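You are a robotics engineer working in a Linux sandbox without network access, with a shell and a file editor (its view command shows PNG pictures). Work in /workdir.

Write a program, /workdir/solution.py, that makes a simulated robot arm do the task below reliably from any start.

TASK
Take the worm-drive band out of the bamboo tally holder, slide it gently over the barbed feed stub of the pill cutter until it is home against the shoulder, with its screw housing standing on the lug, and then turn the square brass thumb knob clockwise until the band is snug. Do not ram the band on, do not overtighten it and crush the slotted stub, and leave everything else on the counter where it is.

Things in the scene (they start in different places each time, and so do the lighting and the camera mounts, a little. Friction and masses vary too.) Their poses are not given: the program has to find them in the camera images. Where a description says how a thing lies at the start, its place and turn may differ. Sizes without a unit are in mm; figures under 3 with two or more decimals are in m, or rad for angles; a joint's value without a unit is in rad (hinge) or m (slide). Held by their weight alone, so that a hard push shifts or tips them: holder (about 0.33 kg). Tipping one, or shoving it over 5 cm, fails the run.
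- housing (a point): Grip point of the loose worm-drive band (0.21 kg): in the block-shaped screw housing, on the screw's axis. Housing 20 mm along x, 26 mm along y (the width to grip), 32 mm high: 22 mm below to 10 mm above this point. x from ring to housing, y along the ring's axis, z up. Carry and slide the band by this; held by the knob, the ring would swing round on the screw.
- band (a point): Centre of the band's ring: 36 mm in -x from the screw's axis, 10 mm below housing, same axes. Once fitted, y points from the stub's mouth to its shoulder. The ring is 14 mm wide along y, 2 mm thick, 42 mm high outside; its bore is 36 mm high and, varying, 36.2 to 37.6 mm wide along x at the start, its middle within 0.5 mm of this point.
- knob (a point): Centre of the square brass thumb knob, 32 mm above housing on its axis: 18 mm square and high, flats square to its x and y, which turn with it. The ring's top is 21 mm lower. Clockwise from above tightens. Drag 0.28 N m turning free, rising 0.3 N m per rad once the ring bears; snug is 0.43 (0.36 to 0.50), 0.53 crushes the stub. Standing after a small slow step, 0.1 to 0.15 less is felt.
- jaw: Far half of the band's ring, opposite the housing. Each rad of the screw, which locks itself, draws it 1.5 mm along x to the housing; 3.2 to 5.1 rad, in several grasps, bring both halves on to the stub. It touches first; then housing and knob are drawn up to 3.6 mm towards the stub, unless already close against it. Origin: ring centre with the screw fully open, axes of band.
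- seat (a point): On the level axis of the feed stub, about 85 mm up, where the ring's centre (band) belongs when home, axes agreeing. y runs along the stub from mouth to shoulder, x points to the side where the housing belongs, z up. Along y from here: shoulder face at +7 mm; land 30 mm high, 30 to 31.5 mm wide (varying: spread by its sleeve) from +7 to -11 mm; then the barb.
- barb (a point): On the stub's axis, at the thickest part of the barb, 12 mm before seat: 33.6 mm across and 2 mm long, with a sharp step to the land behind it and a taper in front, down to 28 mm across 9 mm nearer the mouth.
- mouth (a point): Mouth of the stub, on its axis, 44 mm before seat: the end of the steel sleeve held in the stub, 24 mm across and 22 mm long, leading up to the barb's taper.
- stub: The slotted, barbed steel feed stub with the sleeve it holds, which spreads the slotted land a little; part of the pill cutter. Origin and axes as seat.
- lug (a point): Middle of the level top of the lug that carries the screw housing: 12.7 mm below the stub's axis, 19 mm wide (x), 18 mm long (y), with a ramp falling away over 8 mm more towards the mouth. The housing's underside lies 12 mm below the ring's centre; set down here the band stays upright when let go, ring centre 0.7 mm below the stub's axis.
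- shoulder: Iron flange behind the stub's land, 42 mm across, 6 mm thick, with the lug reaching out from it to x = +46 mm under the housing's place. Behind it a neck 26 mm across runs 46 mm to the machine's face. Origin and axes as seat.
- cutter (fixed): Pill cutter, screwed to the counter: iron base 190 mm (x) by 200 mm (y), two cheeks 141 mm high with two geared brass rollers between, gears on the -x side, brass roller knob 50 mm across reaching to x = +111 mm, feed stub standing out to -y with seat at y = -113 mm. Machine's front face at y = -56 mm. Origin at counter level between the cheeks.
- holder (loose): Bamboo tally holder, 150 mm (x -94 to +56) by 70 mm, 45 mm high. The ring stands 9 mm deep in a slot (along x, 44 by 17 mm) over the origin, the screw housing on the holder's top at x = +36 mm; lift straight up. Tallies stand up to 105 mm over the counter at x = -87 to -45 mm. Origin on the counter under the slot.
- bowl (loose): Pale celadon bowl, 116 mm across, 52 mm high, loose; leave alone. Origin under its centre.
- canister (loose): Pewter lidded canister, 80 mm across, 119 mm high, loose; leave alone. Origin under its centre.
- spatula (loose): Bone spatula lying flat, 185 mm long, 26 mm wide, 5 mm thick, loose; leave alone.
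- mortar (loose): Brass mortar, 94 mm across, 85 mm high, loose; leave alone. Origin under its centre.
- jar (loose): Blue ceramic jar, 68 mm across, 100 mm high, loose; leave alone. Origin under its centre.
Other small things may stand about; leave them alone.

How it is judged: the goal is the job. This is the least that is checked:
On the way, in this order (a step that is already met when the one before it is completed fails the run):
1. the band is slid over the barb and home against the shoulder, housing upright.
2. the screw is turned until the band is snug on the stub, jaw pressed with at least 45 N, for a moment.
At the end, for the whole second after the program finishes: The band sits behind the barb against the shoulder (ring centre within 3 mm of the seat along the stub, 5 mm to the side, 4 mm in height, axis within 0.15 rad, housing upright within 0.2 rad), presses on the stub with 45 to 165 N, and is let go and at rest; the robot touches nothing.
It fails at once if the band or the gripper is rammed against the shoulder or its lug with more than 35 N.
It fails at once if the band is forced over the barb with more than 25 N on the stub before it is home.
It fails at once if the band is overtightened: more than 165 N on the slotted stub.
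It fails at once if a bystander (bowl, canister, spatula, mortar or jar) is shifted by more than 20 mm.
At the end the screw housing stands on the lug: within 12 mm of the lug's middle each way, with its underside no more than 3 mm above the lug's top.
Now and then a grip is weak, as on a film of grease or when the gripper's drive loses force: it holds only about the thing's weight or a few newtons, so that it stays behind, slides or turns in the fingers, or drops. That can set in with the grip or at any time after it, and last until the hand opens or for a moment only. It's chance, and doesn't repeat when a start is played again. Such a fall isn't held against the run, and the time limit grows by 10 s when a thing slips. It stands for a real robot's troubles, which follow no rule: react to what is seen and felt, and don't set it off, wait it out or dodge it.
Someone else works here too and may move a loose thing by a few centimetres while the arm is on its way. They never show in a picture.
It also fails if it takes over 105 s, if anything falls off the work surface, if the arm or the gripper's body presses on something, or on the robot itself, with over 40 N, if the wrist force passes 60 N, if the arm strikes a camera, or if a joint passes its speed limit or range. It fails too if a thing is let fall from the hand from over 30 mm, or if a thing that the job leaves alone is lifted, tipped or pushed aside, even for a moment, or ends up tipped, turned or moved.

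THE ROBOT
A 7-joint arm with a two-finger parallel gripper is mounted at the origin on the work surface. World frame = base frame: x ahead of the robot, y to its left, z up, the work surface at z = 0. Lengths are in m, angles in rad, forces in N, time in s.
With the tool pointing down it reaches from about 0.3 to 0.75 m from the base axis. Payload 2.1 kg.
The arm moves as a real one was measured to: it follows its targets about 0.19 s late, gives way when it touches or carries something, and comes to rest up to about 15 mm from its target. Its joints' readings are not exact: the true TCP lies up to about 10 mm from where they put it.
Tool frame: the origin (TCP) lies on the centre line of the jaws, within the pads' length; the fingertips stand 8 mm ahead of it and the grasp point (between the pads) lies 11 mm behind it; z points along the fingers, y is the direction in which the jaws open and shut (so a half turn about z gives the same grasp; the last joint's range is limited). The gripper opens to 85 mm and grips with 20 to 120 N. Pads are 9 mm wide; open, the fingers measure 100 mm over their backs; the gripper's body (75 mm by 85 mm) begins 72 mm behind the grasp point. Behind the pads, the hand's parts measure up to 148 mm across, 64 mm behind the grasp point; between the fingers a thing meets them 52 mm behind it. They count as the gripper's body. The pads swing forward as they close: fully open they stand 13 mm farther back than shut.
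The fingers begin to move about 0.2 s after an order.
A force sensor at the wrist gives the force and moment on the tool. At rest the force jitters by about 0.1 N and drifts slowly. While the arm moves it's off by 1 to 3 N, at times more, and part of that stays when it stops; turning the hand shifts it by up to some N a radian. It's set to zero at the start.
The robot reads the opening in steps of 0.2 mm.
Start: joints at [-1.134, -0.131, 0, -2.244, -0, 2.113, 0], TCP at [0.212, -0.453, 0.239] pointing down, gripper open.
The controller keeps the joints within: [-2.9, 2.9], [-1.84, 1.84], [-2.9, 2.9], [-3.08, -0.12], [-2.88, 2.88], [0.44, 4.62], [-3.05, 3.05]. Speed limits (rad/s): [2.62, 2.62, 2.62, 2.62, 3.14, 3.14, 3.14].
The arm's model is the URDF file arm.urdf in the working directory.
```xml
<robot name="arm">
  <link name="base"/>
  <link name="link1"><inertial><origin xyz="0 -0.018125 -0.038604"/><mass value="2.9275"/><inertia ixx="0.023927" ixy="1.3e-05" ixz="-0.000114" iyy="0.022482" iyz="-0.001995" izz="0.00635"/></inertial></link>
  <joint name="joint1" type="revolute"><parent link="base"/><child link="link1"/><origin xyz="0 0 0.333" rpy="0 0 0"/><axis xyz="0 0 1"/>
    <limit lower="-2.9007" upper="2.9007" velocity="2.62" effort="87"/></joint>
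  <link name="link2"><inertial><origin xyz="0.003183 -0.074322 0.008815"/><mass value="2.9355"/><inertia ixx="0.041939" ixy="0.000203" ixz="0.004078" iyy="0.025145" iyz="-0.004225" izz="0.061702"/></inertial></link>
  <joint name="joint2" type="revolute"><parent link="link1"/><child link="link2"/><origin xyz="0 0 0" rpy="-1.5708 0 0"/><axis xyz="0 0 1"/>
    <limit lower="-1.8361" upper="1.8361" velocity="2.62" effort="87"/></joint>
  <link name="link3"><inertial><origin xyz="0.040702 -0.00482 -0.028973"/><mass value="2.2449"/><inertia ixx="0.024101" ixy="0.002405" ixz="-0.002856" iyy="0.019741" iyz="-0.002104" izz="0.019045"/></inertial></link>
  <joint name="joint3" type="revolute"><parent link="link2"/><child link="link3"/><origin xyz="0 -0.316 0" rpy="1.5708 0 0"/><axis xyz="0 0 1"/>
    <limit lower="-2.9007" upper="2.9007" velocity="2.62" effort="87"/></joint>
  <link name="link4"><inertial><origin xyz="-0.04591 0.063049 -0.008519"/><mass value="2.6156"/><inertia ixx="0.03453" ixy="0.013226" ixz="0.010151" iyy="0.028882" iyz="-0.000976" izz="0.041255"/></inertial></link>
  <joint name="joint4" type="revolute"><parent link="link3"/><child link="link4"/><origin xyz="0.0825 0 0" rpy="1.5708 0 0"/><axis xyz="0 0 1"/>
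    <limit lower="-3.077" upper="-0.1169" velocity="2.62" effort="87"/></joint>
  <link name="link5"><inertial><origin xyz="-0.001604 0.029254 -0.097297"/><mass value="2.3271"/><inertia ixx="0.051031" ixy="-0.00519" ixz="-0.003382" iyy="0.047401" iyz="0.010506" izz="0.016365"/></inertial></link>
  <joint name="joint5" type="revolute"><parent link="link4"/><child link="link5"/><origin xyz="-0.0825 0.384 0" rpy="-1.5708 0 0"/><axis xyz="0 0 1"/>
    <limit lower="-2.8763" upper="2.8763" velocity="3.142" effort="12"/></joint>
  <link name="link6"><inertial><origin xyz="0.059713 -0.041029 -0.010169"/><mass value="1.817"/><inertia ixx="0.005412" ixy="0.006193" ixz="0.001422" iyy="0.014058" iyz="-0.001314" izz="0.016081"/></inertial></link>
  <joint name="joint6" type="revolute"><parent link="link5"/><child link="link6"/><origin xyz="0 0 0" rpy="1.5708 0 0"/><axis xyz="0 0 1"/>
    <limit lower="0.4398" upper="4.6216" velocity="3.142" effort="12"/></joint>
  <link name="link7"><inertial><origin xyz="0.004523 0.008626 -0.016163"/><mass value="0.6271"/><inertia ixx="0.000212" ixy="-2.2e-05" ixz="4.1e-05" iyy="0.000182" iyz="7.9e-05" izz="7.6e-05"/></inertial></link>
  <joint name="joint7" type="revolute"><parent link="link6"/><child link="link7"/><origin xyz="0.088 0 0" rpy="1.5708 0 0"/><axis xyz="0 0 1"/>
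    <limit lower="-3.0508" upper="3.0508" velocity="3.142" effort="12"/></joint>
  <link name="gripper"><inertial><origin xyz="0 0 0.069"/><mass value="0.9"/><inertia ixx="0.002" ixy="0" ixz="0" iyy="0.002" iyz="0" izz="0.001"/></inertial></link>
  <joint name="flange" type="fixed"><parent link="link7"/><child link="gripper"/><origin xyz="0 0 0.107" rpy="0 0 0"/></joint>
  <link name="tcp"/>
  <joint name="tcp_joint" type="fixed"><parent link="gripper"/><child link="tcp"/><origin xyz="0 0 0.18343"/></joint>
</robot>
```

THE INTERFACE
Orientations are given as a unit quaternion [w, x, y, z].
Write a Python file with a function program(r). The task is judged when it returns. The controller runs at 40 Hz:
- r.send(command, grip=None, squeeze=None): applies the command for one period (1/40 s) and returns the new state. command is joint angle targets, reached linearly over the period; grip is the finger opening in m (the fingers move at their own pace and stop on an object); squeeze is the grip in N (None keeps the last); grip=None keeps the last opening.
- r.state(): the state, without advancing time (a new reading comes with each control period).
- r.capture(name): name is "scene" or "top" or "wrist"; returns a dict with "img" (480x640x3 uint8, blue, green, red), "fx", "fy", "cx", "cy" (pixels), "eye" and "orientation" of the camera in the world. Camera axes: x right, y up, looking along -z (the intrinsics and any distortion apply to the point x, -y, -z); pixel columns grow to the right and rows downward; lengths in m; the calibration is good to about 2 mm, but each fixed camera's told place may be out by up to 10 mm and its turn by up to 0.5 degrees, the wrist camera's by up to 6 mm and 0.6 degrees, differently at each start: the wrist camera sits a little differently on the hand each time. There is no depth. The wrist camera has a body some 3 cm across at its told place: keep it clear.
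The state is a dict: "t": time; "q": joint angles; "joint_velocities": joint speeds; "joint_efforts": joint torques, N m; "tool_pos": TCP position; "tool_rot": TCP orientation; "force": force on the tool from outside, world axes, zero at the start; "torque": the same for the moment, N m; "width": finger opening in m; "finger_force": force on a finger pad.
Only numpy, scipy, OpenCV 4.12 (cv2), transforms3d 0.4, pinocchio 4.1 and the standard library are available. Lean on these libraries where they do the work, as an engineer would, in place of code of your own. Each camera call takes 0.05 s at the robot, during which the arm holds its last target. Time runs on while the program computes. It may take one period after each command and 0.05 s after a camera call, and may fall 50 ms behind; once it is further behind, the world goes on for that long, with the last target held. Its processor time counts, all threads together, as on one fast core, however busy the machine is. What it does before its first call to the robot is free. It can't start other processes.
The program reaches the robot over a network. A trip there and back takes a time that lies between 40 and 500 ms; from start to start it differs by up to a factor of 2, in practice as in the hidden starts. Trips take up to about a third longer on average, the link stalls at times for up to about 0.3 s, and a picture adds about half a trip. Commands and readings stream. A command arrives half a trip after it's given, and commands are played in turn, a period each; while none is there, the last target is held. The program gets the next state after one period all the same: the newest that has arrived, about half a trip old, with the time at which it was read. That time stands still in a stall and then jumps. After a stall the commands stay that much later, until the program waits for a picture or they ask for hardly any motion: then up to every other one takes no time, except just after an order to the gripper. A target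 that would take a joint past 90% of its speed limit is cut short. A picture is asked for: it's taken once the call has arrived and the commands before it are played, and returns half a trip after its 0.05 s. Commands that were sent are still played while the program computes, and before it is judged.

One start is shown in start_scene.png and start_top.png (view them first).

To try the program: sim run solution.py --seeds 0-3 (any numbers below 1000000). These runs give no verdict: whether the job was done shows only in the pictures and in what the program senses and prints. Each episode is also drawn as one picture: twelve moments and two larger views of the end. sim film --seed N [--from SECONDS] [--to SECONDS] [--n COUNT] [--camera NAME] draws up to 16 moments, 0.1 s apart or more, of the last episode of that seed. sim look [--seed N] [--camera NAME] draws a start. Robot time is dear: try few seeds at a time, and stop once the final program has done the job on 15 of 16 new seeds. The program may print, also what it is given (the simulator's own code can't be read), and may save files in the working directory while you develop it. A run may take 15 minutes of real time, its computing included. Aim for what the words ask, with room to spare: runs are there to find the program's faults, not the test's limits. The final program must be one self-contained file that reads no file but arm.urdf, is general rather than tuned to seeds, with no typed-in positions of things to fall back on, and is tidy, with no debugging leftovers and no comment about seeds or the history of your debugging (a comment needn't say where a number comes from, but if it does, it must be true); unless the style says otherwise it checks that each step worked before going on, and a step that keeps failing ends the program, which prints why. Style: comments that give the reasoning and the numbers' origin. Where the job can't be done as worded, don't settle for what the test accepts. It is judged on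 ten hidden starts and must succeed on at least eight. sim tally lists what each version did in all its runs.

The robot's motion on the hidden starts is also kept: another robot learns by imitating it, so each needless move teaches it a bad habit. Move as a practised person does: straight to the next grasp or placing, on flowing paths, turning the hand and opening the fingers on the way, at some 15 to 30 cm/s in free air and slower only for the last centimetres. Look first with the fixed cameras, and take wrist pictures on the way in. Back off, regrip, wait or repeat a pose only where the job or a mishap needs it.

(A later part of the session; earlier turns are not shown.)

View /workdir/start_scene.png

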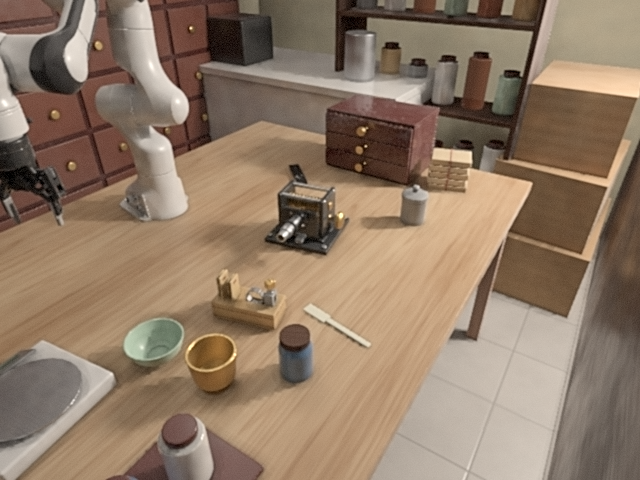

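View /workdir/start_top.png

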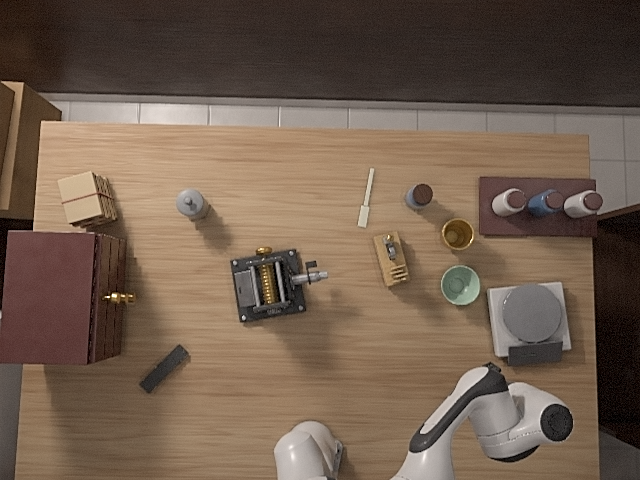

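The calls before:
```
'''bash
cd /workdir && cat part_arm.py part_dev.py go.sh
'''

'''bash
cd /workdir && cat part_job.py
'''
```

```text


# ---------------------------------------------------------------- arm

OPENING = 0.046                 # 10 mm to spare on each side of the housing and the knob's corners
SQUEEZE = 100                   # across 9 mm pads this carries 0.9 N m, twice the snug torque


class Arm:
    """Streams hand poses to the arm's soft, sticky joint servos.

    The joint torques read in trial moves fit a spring at the flange plus a spring in each joint,
    working against dry friction and a little unbalanced weight. Left alone that leaves the hand
    5 to 10 mm short, so each target is set ahead by the stretch that friction and any wanted
    force call for. This needs no feedback over the slow link, and bounds the force in a contact.
    """
    FLANGE_SPRING = np.diag([400.0] * 3 + [15.0] * 3)
    JOINT_SPRING = np.diag([40.0, 30, 50, 25, 35, 25, 10])
    FLANGE_DAMPER = np.diag([37.0] * 3 + [2.0] * 3)
    JOINT_DAMPER = np.diag([4.0, 6, 5, 5, 3, 2, 1])
    ROTOR_INERTIA = np.array([0.15] * 4 + [0.04] * 3)
    FRICTION = np.array([0.65, 0.92, 0, 0.86, 0.75, 0.6, 0.4])
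    UNBALANCE = np.array([0.15, -1.05, 0, 0.58, -0.05, 0, 0])
    SOLVED = [0, 1, 3, 4, 5, 6]     # joint 3 is spare; it stays where friction leaves it

    def __init__(self, robot):
        self.robot = robot
        self.model = pin.buildModelFromUrdf("arm.urdf")
        self.data = self.model.createData()
        self.tcp, self.flange = self.model.getFrameId("tcp"), self.model.getFrameId("gripper")
        self.state = robot.state()
        self.q = np.array(self.state["q"], float)       # where the joints are meant to be
        self.rate, self.acceleration = np.zeros(7), np.zeros(7)
        self.heading = np.zeros(7)                      # which way each last moved, -1 to 1
        self.exert = np.zeros(3)                        # force the hand is to exert, world axes
        self.tilt = np.eye(3)                           # true turn of the hand against its readings

    def kinematics(self, q, frame):
        J = pin.computeFrameJacobian(self.model, self.data, q, frame, pin.LOCAL_WORLD_ALIGNED)
        return pin.updateFramePlacement(self.model, self.data, frame).copy(), J

    def levelled(self, T):
        return SE3(self.tilt @ T.rotation, T.translation)

    def target(self):
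        return self.levelled(self.kinematics(self.q, self.tcp)[0])

    def hand(self):
        return self.levelled(self.kinematics(np.array(self.state["q"]), self.tcp)[0])

    def solve(self, goal, q):
        q = q.copy()
        for _ in range(20):
            T, J = self.kinematics(q, self.tcp)
            error = np.r_[goal.translation - T.translation, pin.log3(self.tilt.T @ goal.rotation @ T.rotation.T)]
            if np.abs(error).max() < 1e-7:
                return q
            change = np.linalg.solve(J[:, self.SOLVED], error)
            q[self.SOLVED] += change / max(1, np.abs(change).max() / 0.4)
        raise Failure("the arm cannot reach a pose it needs")

    def wrist_for(self, goal):
        """The last joint's angle at goal, between -pi and pi."""
        ahead = np.arctan2(goal.translation[1], goal.translation[0])
        upright = np.r_[self.q[:4], 0, self.q[5], wrapped(ahead - yaw_of(goal))]
        return wrapped(self.solve(goal, upright)[6])

    def unwinding(self, goal):
        """The spin for a move to goal, if the turn is so large that the short way might be wrong."""
        spin = self.wrist_for(goal) - self.q[6]
        return spin if abs(spin) > 2 else 0.0

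    def step(self, q=None, grip=None, squeeze=None):
        change = np.zeros(7) if q is None else q - self.q
        self.q = self.q + change
        # Friction changes sides over the first 2 mrad of a reversal.
        self.heading = (self.heading + (change / 0.001).clip(-0.3, 0.3)).clip(-1, 1)
        self.acceleration += 0.7 * (((change / DT - self.rate) / DT).clip(-8, 8) - self.acceleration)
        self.rate = change / DT
        Jf, Jt = self.kinematics(self.q, self.flange)[1], self.kinematics(self.q, self.tcp)[1]
        inertia = pin.crba(self.model, self.data, self.q) + np.diag(self.ROTOR_INERTIA)
        torque = (inertia @ self.acceleration + (Jf.T @ self.FLANGE_DAMPER @ Jf + self.JOINT_DAMPER) @ self.rate
                  + self.FRICTION * self.heading + self.UNBALANCE + Jt[:3].T @ self.exert)
        stretch = np.linalg.solve(Jf.T @ self.FLANGE_SPRING @ Jf + self.JOINT_SPRING, torque)
        self.state = self.robot.send(self.q + stretch, grip=grip, squeeze=squeeze)

    def wait(self, seconds, until=None):
        for _ in range(round(seconds / DT)):
            self.step()
            if until and until():
                return True
        return False

    def press(self, force, seconds):
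        """Stay, and bring the exerted force to this value."""
        for self.exert in np.linspace(self.exert, force, round(seconds / DT)):
            self.heading *= 0.8
            self.step()

    def move(self, *poses, speed=0.3, spin=0.0, even=False, stop=None):
        """Flow to the last pose along a Bezier curve whose control points are the poses before it.

        speed is the peak. spin is a turn of the last joint that is part of the move, for turns
        that must not go the short way round. even keeps a steady pace between short ramps, in
        place of a minimum-jerk one. Returns False, with the arm halted, if stop() came true.
        """
        start = self.target()
        poses = [start, *poses[:-1], poses[-1] * pose(yaw=-spin)]
        control = np.array([np.r_[T.translation, pin.log3(start.rotation.T @ T.rotation), 0] for T in poses])
        control[-1, 6] = spin
        curve, knots = BPoly(control[:, None], [0, 1]), np.linspace(0, 1, 300)
        # The least time for each bit of the curve. The last joint manages 2 rad/s at most.
        bits = np.diff(curve(knots), axis=0) / np.r_[[speed] * 3, [1.4] * 3, 1.85]
        clock = np.r_[0, np.linalg.norm(bits, axis=1).cumsum()]
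        # Peak over mean pace is 1.2 or 1.875; short moves are bound by acceleration (1 m/s^2).
        seconds = max((1.2 if even else 1.875) * clock[-1], 0.3 + 2.4 * np.sqrt(clock[-1] * speed))
        u = np.linspace(0, 1, round(seconds / DT) + 1)[1:]
        pace = np.minimum(1, np.minimum(u, 1 - u) * 6) if even else (u * (1 - u)) ** 2
        for point in curve(np.interp(pace.cumsum() / pace.sum() * clock[-1], clock, knots)):
            q = self.q.copy()
            q[2] += 0.1 * (self.state["q"][2] - q[2])
            self.step(self.solve(SE3(start.rotation @ pin.exp3(point[3:6]), point[:3]) * pose(yaw=point[6]), q))
            if stop and stop():
                self.halt()
                return False
        return True

    def halt(self):
        """Brake to a stand."""
        for share in np.linspace(1, 0, 7)[1:]:
            self.step(self.q + self.rate * share * DT)

    def give_way(self):
        """Drop the stretch that has built up against an obstacle: aim at where the hand is."""
        self.q = np.array(self.state["q"], float)
        self.heading, self.rate, self.acceleration = np.zeros((3, 7))

    def firm(self):
        return self.state["finger_force"] > 0.4 * SQUEEZE

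    def close(self):
        """Close the fingers; returns the opening, or 0 if they do not get a firm hold."""
        self.step(grip=0, squeeze=SQUEEZE)
        # They start after 0.2 s and a trip over the link, and need under half a second.
        self.wait(1.6, lambda: self.state["finger_force"] > 0.9 * SQUEEZE or self.state["width"] < 0.005)
        return self.state["width"] if self.firm() else 0.0

    def open(self, opening=OPENING):
        """Take the force off, so that the hand does not spring away, and open until the pads are free."""
        if self.exert.any():
            self.press(np.zeros(3), 0.2)
        free = min(self.state["width"] + 0.01, opening - 0.003)
        self.step(grip=opening)
        if not self.wait(2.5, lambda: self.state["width"] > free):
            raise Failure("the fingers do not open")


import pickle, time, os
LOG = dict(steps=[], shots=[], shows=[])
def fmt(a):
    if isinstance(a, SE3): return '<%s|%s>' % (' '.join('%.1f' % v for v in a.translation * 1e3), ' '.join('%.3f' % v for v in pin.rpy.matrixToRpy(a.rotation)))
    if isinstance(a, np.ndarray): return '[%s]' % ' '.join('%.2f' % v for v in a)
    return '%.4g' % a if isinstance(a, float) else str(a)
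def dbg(*a): print('%.1f' % (LOG['steps'][-1][1]['t'] if LOG['steps'] else 0), *map(fmt, a))
def show(view, *things): LOG['shows'].append((len(LOG['shots']) - 1, view.T.homogeneous, [([s.corners_mm for s in m], T.homogeneous) for m, T in things]))
class Rec:
    def __init__(s, r): s.r = r
    def state(s): return s.r.state()
    def send(s, c, grip=None, squeeze=None):
        st = s.r.send(c, grip=grip, squeeze=squeeze); LOG['steps'].append((np.array(c), st, grip)); return st
    def capture(s, n):
        c = s.r.capture(n); LOG['shots'].append(dict(c, name=n, state=s.r.state(), step=len(LOG['steps']))); return c
_program = program
def program(r):
    try: _program(Rec(r))
    finally:
        f = 'd/run_%d.pkl' % (time.time() * 1000 % 1e9); pickle.dump(LOG, open(f, 'wb')); print(f)
cd /workdir; cat part_vision.py part_arm.py part_job.py part_dev.py > dev.py; sim run dev.py --seeds $1 | tee -a runs.log
```

```text


# ---------------------------------------------------------------- the job

# Fingertips (8 mm ahead of the TCP) 23 mm down the housing's 32: a long bearing for the pads,
# 9 mm clear of whatever the housing stands on.
HOUSING_GRASP = pose(HOUSING_IN_BAND - [0, 0, 0.005]) * HAND_DOWN
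# Fingertips 3 mm below the knob, 9 mm above the ring and the housing.
KNOB_GRASP = pose((0, 0, -0.004)) * HAND_DOWN
# At full squeeze the opening reads 4 mm less than the thing gripped (26 and 18 mm).
HOUSING_WIDTH, KNOB_WIDTH = (0.020, 0.0245), (0.0115, 0.0165)
BAND_WEIGHT = np.array([0, 0, 0.21 * 9.81])
WRIST_RANGE = 2.9                       # of the last joint's 3.05 rad; its target runs a little ahead
FREE_TURN, LONGEST_TURN = 3.2, 5.6      # the ring bears after 3.2 to 5.1 rad, and is snug 0.5 later
# Least share of an outline that must lie on edges. Right fits gave 0.5 to 0.7 for the band, and
# down to 0.38 for the holder and the cutter, which have many faint edges.
BAND_SEEN, SEEN = 0.42, 0.28
TRIES = 4


class Lost(Exception):
    """The band is no longer in the hand."""


class DragGauge:
    """Tells from the screw's drag how much farther it is safe to turn.

    Snug is 0.15 N m above the free drag, within 0.08 to 0.22. The rise is used, not the torque
    itself, because side forces shift the sensor's reading by up to 0.1 N m. Readings come up to a
    second late, so the hand is never sent past the angle at which the steepest rise would reach
    CEILING. Trial turns ended at up to 0.8 N m per rad, much steeper than the stated 0.3.
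    """
    SNUG, CEILING, STEEPEST = 0.135, 0.17, 0.8

    def __init__(self):
        self.samples = []       # (angle, torque)
        self.rise, self.limit = 0.0, FREE_TURN

    def feel(self, angle, torque):
        """Take a reading made while turning; standing, less is felt."""
        self.samples.append((angle, torque))
        angle, torque = np.mean(self.samples[-4:], 0)
        # The whole rise takes at most 0.5 rad, so what was felt before that is free drag.
        free = [t for a, t in self.samples if angle - 0.9 < a < angle - 0.5]
        if len(free) > 3 and angle > FREE_TURN - 0.3:
            self.rise = max(torque - np.median(free), self.rise if self.bearing() else 0.0)
        self.allow(angle)

    def allow(self, angle):
        self.limit = max(FREE_TURN, angle + (self.CEILING - self.rise) / self.STEEPEST)

    def bearing(self):
        return self.rise > 0.06     # clear of the sensor's wander; from here the rise only grows

    def snug(self):
        return self.rise >= self.SNUG


class Job:
    def __init__(self, robot):
        self.robot = robot
        self.arm = Arm(robot)
        self.told_mount = self.mount = None     # wrist camera in the hand: as told, and true
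        self.holder = self.seat = None          # poses, kept up to date from the pictures
        self.seat_seen = False                  # by the wrist camera, not just from the top
        self.fallen = None                      # the band's pose, while it lies outside the holder
        self.picked_at = None                   # the hand's pose where it took the band
        self.held = None                        # the band's pose in the hand
        self.knob_angle = 0.0                   # in the band

    def run(self):
        self.survey()
        self.arm.step(grip=OPENING)
        # From 12 cm up the wrist camera takes in the holder even if it has been moved.
        self.arm.move(lifted(self.holder * RING_IN_HOLDER * HOUSING_GRASP, 0.12), speed=0.4)
        for _ in range(TRIES):
            try:
                self.pick()
                self.carry()
                self.slide_on()
                break
            except Lost as why:
                print("Trying again:", why)
                self.find_again()
        else:
            raise Failure("the band keeps slipping from the hand")
        self.tighten()

    # ---- looking

    def survey(self):
        """Find holder and cutter from above, and the wrist camera's mount from the open fingers."""
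        top, wrist = View(self.robot.capture("top")), View(self.robot.capture("wrist"))
        self.holder, holder_score = find_on_counter(top, HOLDER_PATCHES, 0.045)
        cutter, cutter_score = find_on_counter(top, CUTTER_PATCHES, 0.05)
        self.seat = cutter * pose((0, -0.113, SEAT_HEIGHT))
        wrist.T = self.told_mount = self.arm.hand().inverse() * wrist.T
        self.mount, quality = calibrate_wrist(wrist)
        dbg('survey', holder_score, cutter_score, quality, self.holder, self.seat)
        if holder_score < 0.3 or cutter_score < 0.5:
            raise Failure("the top camera does not show the holder and the cutter")
        if quality < SEEN:
            raise Failure("the wrist camera does not show the fingers")

    def look(self):
        """A wrist picture, the hand's pose in it, and the fingers as things in the way."""
        view = View(self.robot.capture("wrist"))
        self.arm.state = self.robot.state()
        hand = self.arm.levelled(view.T * self.told_mount.inverse())
        view.T = hand * self.mount
        dbg('  look err', (hand.translation - self.arm.target().translation) * 1e3)
        return view, hand, (fingers(self.arm.state["width"]), hand)

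    def see_band_in_holder(self, view, in_way):
        """The band's pose, set upright, or None if it does not stand in the slot."""
        holder, holder_quality = locate_holder(view, self.holder, in_way)
        band, angle, quality = locate_band(view, holder * RING_IN_HOLDER, [(HOLDER, holder), in_way],
                                           [0.0015, 0.0012, 0.0005, 0.025, 0.015, 0.015])
        dbg('holder', holder_quality, holder, 'band', quality, holder.inverse() * band)
        show(view, (HOLDER, holder), (BAND, band), (KNOB, band * pose(KNOB_IN_BAND, angle)))
        if holder_quality < SEEN or quality < BAND_SEEN:
            return None
        self.holder, self.knob_angle = pose(holder.translation, yaw_of(holder)), angle
        return pose(apply(band, HOUSING_IN_BAND), yaw_of(band)) * pose(-HOUSING_IN_BAND)

    def see_loose_band(self):
        """The band's pose, in the holder or where it was last seen lying."""
        view, _, in_way = self.look()
        if self.fallen is None:
            band = self.see_band_in_holder(view, in_way)
        else:
            band, _, quality = locate_band(view, self.fallen, [in_way], LYING_SPREAD, 0.007)
            dbg('lying', quality, band)
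            show(view, (BAND, band))
            band = self.fallen = band if quality > BAND_SEEN else None
        if band is None:
            raise Lost("the band is not where it was")
        return band

    def see_held_band(self, view, hand, in_way):
        if self.arm.state["width"] < 0.01:
            raise Lost("the fingers are empty")
        band, angle, quality = locate_held_band(view, hand, self.held, self.knob_angle, in_way)
        dbg('held', quality, hand.inverse() * band)
        show(view, (BAND, band), (KNOB, band * pose(KNOB_IN_BAND, angle)))
        if quality < BAND_SEEN:
            self.put_back("the band has shifted in the hand beyond recognition")
        self.held = hand.inverse() * band
        return band

    def see_seat(self, view, hand, blockers):
        """Update the seat. Returns the correction this makes to other poses from the same picture."""
        seat, quality = locate_seat(view, self.seat, blockers, 0.006 if self.seat_seen else 0.04)
        dbg('seat', quality, seat)
        show(view, (CUTTER, seat))
        if quality < SEEN:
            raise Failure("the stub is not to be seen")
        # The stub is level, so any tilt it shows is the hand's, from errors in the joints' readings.
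        right = pin.exp3(np.cross(seat.rotation[:, 2], [0, 0, 1]))
        correction = SE3(right, hand.translation - right @ hand.translation)
        self.arm.tilt = right @ self.arm.tilt
        self.seat, self.seat_seen = correction * seat, True
        return correction

    def see_band_and_stub(self):
        """The held band's pose in the seat's frame, from one picture, so the arm's errors drop out."""
        view, hand, in_way = self.look()
        band = self.see_held_band(view, hand, in_way)
        correction = self.see_seat(view, hand, [in_way, (BAND, band)])
        dbg('rel', self.seat.inverse() * correction * band)
        return self.seat.inverse() * correction * band

    def see_fitted_band(self):
        """The band standing free on the stub: its distance from home, and the knob's pose."""
        view, hand, in_way = self.look()
        guess = self.seat * pose((-0.002, -0.002, -0.0005))
        correction = self.see_seat(view, hand, [in_way, (BAND, guess)])
        view.T, in_way = correction * view.T, (in_way[0], correction * hand)
        band, angle, quality = locate_band(view, self.seat * pose((-0.002, -0.002, -0.0007)),
                                           [in_way, (CUTTER, self.seat)], [0.002, 0.002, 0.0005, 0.02, 0.02, 0.05], 0.006)
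        knob = band * pose(KNOB_IN_BAND, angle)
        dbg('fitted', quality, self.seat.inverse() * band, yaw_of(knob))
        show(view, (BAND, band), (KNOB, knob))
        if quality < BAND_SEEN - 0.07:      # the jaw, drawn in, no longer matches the model
            raise Failure("the band is not to be seen on the stub")
        return -self.seat.actInv(band.translation)[1], knob

    # ---- from the holder to the stub

    def bumped(self, limit):
        """A test for contact. The sensor is 1 to 3 N off in motion, so limit must be well above."""
        rest = np.array(self.arm.state["force"])
        return lambda: np.linalg.norm(self.arm.state["force"] - rest) > limit

    def slid_off(self):
        """A test for the pads leaving the housing, which lets them close further."""
        gripped = self.arm.state["width"]
        return lambda: self.arm.state["width"] < min(gripped, HOUSING_WIDTH[0] + 0.002) - 0.003

    def take(self, grasp_in_band, widths, opening=OPENING):
        """Look, line up, go in along the fingers and grip. Looks again whenever it had to move far."""
        arm = self.arm
        for _ in range(2 * TRIES):
            grasp = self.see_loose_band() * grasp_in_band
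            before = grasp * pose((0, 0, -0.066))       # fingertips 1 cm short of the knob
            if np.linalg.norm(arm.hand().translation - before.translation) > 0.012:
                arm.move(before)
                continue
            if arm.move(before, grasp * pose((0, 0, -0.04)), grasp, speed=0.11, stop=self.bumped(8)):
                width = arm.close()
                dbg('gripped', width, arm.hand().translation * 1e3 - grasp.translation * 1e3, arm.state['finger_force'])
                if widths[0] < width < widths[1]:
                    # The pads centre and square the band; what the arm missed by in x and z stays.
                    self.held = pose(arm.hand().actInv(grasp.translation) * [1, 0, 1]) * grasp_in_band.inverse()
                    self.picked_at = arm.target()
                    arm.exert = BAND_WEIGHT
                    return
                arm.open(opening)
            print("Trying again: no firm hold on the band")
            arm.give_way()
            arm.move(before, speed=0.15)
        raise Failure("the band cannot be gripped")

    def pick(self):
        self.take(HOUSING_GRASP, HOUSING_WIDTH)

    def hand_for(self, along, up=0.0):
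        """Where the hand must be for the ring's centre to be this far along and above the axis."""
        return self.seat * pose((0, along, up)) * self.held.inverse()

    def carry(self):
        """Straight up out of the slot, over the tallies, to a first look at the stub.

        There the ring hangs 7 mm higher than the barb, in case the top camera was 25 mm out.
        """
        arm = self.arm
        rise = [lifted(self.picked_at, 0.08), lifted(self.picked_at, 0.125)]
        if self.fallen is not None:     # from the counter there is farther to go up
            rise = [lifted(T, 0.05) for T in rise]
        for _ in range(TRIES):
            slid_off = self.slid_off()
            goal = self.hand_for(-0.075, 0.045)
            if arm.move(*rise, goal, speed=0.33, spin=arm.unwinding(goal), stop=lambda: slid_off() or not arm.firm()):
                self.see_band_and_stub()
                return
            self.check_grip()
            self.see_held_band(*self.look())
            rise = [lifted(arm.target(), max(0.0, 0.14 - (arm.target() * self.held).translation[2]))] * 2
        self.put_back("the band keeps sliding in the fingers")

    def check_grip(self):
        if self.arm.state["width"] < 0.01:
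            raise Lost("the band slipped from the fingers")
        if not self.arm.firm():
            self.put_back("the grip has gone weak")

    def put_back(self, why):
        """Set the band down where it was taken from, for a fresh grip."""
        arm = self.arm
        aside = np.linalg.norm((arm.target().translation - self.picked_at.translation)[:2])
        over = [lifted(self.picked_at, h) for h in (0.125, 0.08)] if aside > 0.01 else []
        if arm.target().translation[2] < 0.12 and aside > 0.05:
            over.insert(0, lifted(arm.target(), 0.06))
        if not arm.move(*over, self.picked_at, stop=self.bumped(8)):
            arm.give_way()
        raise Lost(why)

    def slide_on(self):
        """Line up in front of the mouth, slide home, set the housing on the lug and let go.

        The ring clears the barb by only 1.2 mm, but the taper catches it from 4 mm off, and the
        soft arm gives way by that much to a few newtons. Too low, the lug's edge stops the housing.
        So the aim is 1.3 mm high, plus the 1.4 mm by which trials put the ring lower than it looked.
        """
        arm = self.arm
        start, up = -0.06, 0.0027       # the ring's face 9 mm before the mouth
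        arm.move(self.hand_for(start - 0.006, 0.012), self.hand_for(start, up), speed=0.15)
        for _ in range(2 * TRIES):
            if self.depth() < -0.055:   # once on the sleeve the ring cannot fall, however weak the grip
                self.check_grip()
            band = self.see_band_and_stub()
            x, _, z = band.translation
            if np.hypot(x, z - up) > 0.004 or np.linalg.norm(pin.log3(band.rotation)) > 0.08:
                arm.move(self.hand_for(start, up), speed=0.1)
                continue
            rest, bumped, slid_off = np.array(arm.state["force"]), self.bumped(9), self.slid_off()
            path = [self.hand_for(share * start, up) for share in (0.95, 0.85, 0.3, 0.1)] + [self.hand_for(0, 0.001)]
            # At 3 cm/s a jam adds some 12 N a second, so it is felt and stopped well short of 25 N.
            if arm.move(*path, speed=0.03, even=True, stop=lambda: bumped() or slid_off()) and self.press_home(rest):
                arm.give_way()
                arm.open()
                return
            if arm.state["width"] < 0.01:
                if self.depth() > -0.01:    # it has dropped on to the lug, where it was going
                    arm.give_way()
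                    arm.open()
                    return
                raise Lost("the band slipped from the fingers at the stub")
            print("Trying again: the ring did not go home")
            # Stopped 22 mm short, it is the housing at the lug's edge: go higher. Elsewhere, lower.
            up += 0.001 if -0.025 < self.depth() < -0.02 else -0.001
            start = max(-0.06, self.depth() - 0.012)
            arm.give_way()
            arm.exert = BAND_WEIGHT
            arm.move(pose(self.seat.rotation[:, 1] * (start - self.depth())) * arm.target(), speed=0.05)
        raise Failure("the ring does not go over the barb")

    def depth(self):
        """Where along the stub the held ring is; 0 is home."""
        return (self.seat.inverse() * self.arm.hand() * self.held).translation[1]

    def press_home(self, rest):
        """Lean on the shoulder and the lug; True once the shoulder is felt where it should be."""
        arm = self.arm
        arm.press(self.seat.rotation @ [0, 6, -2], 0.3)
        ok = arm.wait(1.2, lambda: (rest - arm.state["force"]) @ self.seat.rotation[:, 1] > 2.5
                      and self.depth() > -0.0025)
        dbg('home', ok, arm.state['force'] - rest, self.seat.inverse() * arm.hand() * self.held)
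        return ok

    # ---- after a drop

    def find_again(self):
        """Find the band, and leave it standing so that its housing can be gripped from above."""
        arm = self.arm
        for _ in range(TRIES):
            self.search_for_band()
            if self.fallen is None:
                return
            upright = self.fallen.rotation[2, 2] > 0.9
            before = self.fallen * HOUSING_GRASP * pose((0, 0, -0.066))
            if upright and abs(arm.wrist_for(before)) < WRIST_RANGE:
                self.swing_to(before)
                return
            try:
                self.turn_over()
            except Lost as why:
                print("Trying again:", why)
        raise Failure("the band cannot be stood up")

    def swing_to(self, goal):
        """Turn the hand while it is still high up, then come down."""
        self.arm.move(lifted(goal, 0.07), spin=self.arm.unwinding(goal))
        if not self.arm.move(goal, speed=0.15, stop=self.bumped(8)):
            self.arm.give_way()
            self.arm.move(lifted(self.arm.target(), 0.05))
            raise Failure("there is no room for the hand where the band has fallen")

    def search_for_band(self):
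        """Let go, rise and look: in the holder first, then round about, then from farther out."""
        arm = self.arm
        arm.open()
        near = arm.target().translation * [1, 1, 0]
        level = pose(yaw=yaw_of(self.holder))
        for outward in (0.02, 0.12):
            lookout = pose(near + [0, 0, 0.19]) * level * pose((outward, 0, 0)) * HAND_DOWN
            arm.move(*[arm.target() * pose((0, 0, -0.07))] * 2, lookout, spin=arm.unwinding(lookout))
            view, _, in_way = self.look()
            if self.see_band_in_holder(view, in_way) is not None:
                self.fallen = None
                return
            self.fallen, _, quality = locate_fallen_band(view, near, self.knob_angle, self.holder,
                                                         [in_way, (CUTTER + CUTTER_BODY, self.seat)])
            dbg('fallen', quality, self.fallen)
            if self.fallen is not None: show(view, (BAND, self.fallen))
            if quality > BAND_SEEN:
                return
        raise Failure("the band is nowhere to be seen")

    def turn_over(self):
        """Stand a toppled band up, or turn a standing one round, by half a turn of the wrist.

        Half a turn about the line midway between the band's present up and its proper up swaps
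        the two. The hand takes the band along that line, and needs no more room to set it down.
        """
        arm, R = self.arm, self.fallen.rotation
        if abs(R[2, 1]) > 0.7:      # on its side: across its length, jaw to housing, 66 mm
            line = np.array([0, np.sign(R[2, 1]), 1]) / np.sqrt(2)
            jaws, centre, widths, opening = [1, 0, 0], np.array([0.0125, 0, 0]), (0.057, 0.067), 0.085
        else:                       # on its back or standing: across the housing
            lean = (np.arctan2(-R[2, 0], R[2, 2]) + STANDING) / 2
            line = np.array([-np.sin(lean), 0, np.cos(lean)])
            jaws, centre, widths, opening = [0, 1, 0], HOUSING_IN_BAND + 0.002 * line, HOUSING_WIDTH, OPENING
        grasps = [SE3(np.column_stack([np.cross(side, -line), side, -line]), centre)
                  for side in (np.array(jaws, float), -np.array(jaws, float))]
        # Of the two ways round, the one with the camera uppermost, if the wrist reaches that far.
        grasps.sort(key=lambda grasp: (self.fallen * grasp).rotation[2, 0])
        grasp = next(g for g in grasps if abs(arm.wrist_for(self.fallen * g)) < WRIST_RANGE)
        arm.step(grip=opening)
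        self.swing_to(self.fallen * grasp * pose((0, 0, -0.066)))
        self.take(grasp, widths, opening)
        band = self.picked_at * self.held
        floor = min(apply(band, part.corners_mm * MM)[:, 2].min() for part in BAND)
        # Half a radian of the half turn is made about the vertical, to stay within the wrist's range.
        way = -np.sign(arm.q[6])
        turned = self.picked_at * pose(yaw=way * np.pi) * self.held
        place = np.r_[apply(band, MIDDLE_IN_BAND)[:2], floor]
        goal = resting(place, yaw_of(turned) + way * 0.5, STANDING, 0) * self.held.inverse()
        arm.move(lifted(self.picked_at, 0.06), speed=0.2)
        arm.move(lifted(goal, 0.06), spin=way * (np.pi - 0.5), even=True)
        if not arm.move(goal, speed=0.1, stop=self.bumped(6)):
            arm.give_way()
        arm.open(opening)
        arm.move(arm.target() * pose((0, 0, -0.06)))

    # ---- the screw

    def tighten(self):
        """Turn the knob until snug, in as few grasps as the wrist's range allows."""
        arm, gauge = self.arm, DragGauge()
        turned, left_at = 0.0, None
        arm.move(lifted(arm.target(), 0.033))       # the open fingers rise to the knob
        for _ in range(TRIES + 2):
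            gap, knob = self.see_fitted_band()
            if left_at is not None:     # the slot shows what the knob did, should it have slipped
                turned += wrapped(left_at - yaw_of(knob), np.pi)
            turn, slipped = 0.0, True
            if self.grip_knob(knob, LONGEST_TURN - turned):
                if gap > 0.002:         # it came off the shoulder as it was let go
                    arm.move(pose(self.seat.rotation[:, 1] * gap) * arm.target(), speed=0.02)
                turn, slipped = self.turn_knob(gauge, turned)
            turned, left_at = turned + turn, yaw_of(knob) - turn
            arm.open()
            dbg('turned', turned, gauge.rise, gauge.samples[-1][1] if gauge.samples else 0, arm.q[6])
            if gauge.snug():
                break
            if turned > LONGEST_TURN + 0.6:
                raise Failure("the screw turns on without the ring bearing")
            if slipped:     # the hand may have slid off the knob's axis: come down on it afresh
                print("Trying again: no firm hold on the knob")
                arm.give_way()
                arm.move(lifted(arm.target(), 0.03))
        else:
            raise Failure("the knob keeps slipping")
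        arm.move(lifted(arm.target(), 0.05))
        gap, _ = self.see_fitted_band()
        if gap > 0.003:
            raise Failure(f"the band is snug, but {gap / MM:.1f} mm off the shoulder")
        print(f"Done: snug after {turned:.1f} rad, {gauge.rise:.2f} N m above the free drag, "
              f"{max(gap, 0) / MM:.1f} mm from the shoulder")

    def grip_knob(self, knob, to_go):
        """Wind the wrist back to a pair of flats, far enough for to_go rad if it can, and grip."""
        arm, start = self.arm, self.arm.target()
        aligned = arm.q[6] + yaw_of(start) - yaw_of(knob)       # clockwise is up for the last joint
        needed = WRIST_RANGE - max(to_go, 0.7)
        lowest = max(-WRIST_RANGE, min(arm.q[6] + np.pi / 4, needed) - np.pi / 2)
        spin = lowest + (aligned - lowest) % (np.pi / 2) - arm.q[6]
        grasp = pose(knob.translation, yaw_of(start) - spin) * KNOB_GRASP
        height = start.translation[2] - grasp.translation[2]
        if height > 0.015:
            arm.move(lifted(grasp, height), spin=spin, even=True, speed=0.1)
            spin = 0.0
        arm.move(grasp, spin=spin, even=True, speed=0.1)
        width = arm.close()
        dbg('knob', width, arm.hand().translation * 1e3 - knob.translation * 1e3, arm.state['finger_force'], arm.q[6])
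        return KNOB_WIDTH[0] < width < KNOB_WIDTH[1]

    def turn_knob(self, gauge, turned):
        """Turn until snug, out of range or slipping. Returns the hand's turn and whether it slipped."""
        arm = self.arm
        gripped, start = arm.state["width"], arm.q[6]
        # The drag levers the housing back about the ring's far edge, 50 mm off, with 6 to 9 N. Leaning
        # with 11 N keeps the ring flat on the shoulder although the joints' friction eats 2 N of it.
        arm.press(self.seat.rotation @ [0, 11, -2], 0.25)
        gauge.allow(turned)
        speed, idle, read_at = 0.0, 0.0, None
        while not gauge.snug() and idle < 1.5 and arm.state["q"][6] < WRIST_RANGE - 0.04:
            state = arm.state
            if state["t"] != read_at:       # the same reading comes again while the link stalls
                read_at, made = state["t"], state["q"][6] - start
                torque = -quat2mat(state["tool_rot"])[:, 2] @ state["torque"]
                turning = state["joint_velocities"][6] > 0.03 and made > 0.03
                # A knob that turns in the fingers prises them open; one that has left them gives no drag.
                if abs(state["width"] - gripped) > 0.0015 or (turning and made > 0.15 and torque < 0.08):
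                    return arm.q[6] - start, True
                if turning:
                    gauge.feel(turned + made, torque)
            angle = turned + arm.q[6] - start
            room = min(gauge.limit - angle, WRIST_RANGE - arm.q[6])
            # Brisk while the ring cannot bear yet, easing down to a pace the late readings can follow.
            pace = np.clip(0.45 + 1.8 * (FREE_TURN - 0.25 - angle), 0.45, 1.5)
            speed = max(0.0, min(speed + 4 * DT, pace, 6.5 * room))
            idle = idle + DT if speed < 0.02 else 0.0
            arm.step(arm.q + np.eye(7)[6] * speed * DT)
        return arm.q[6] - start, False


def program(r):
    try:
        Job(r).run()
    except Failure as why:
        print("Stopped:", why)
```

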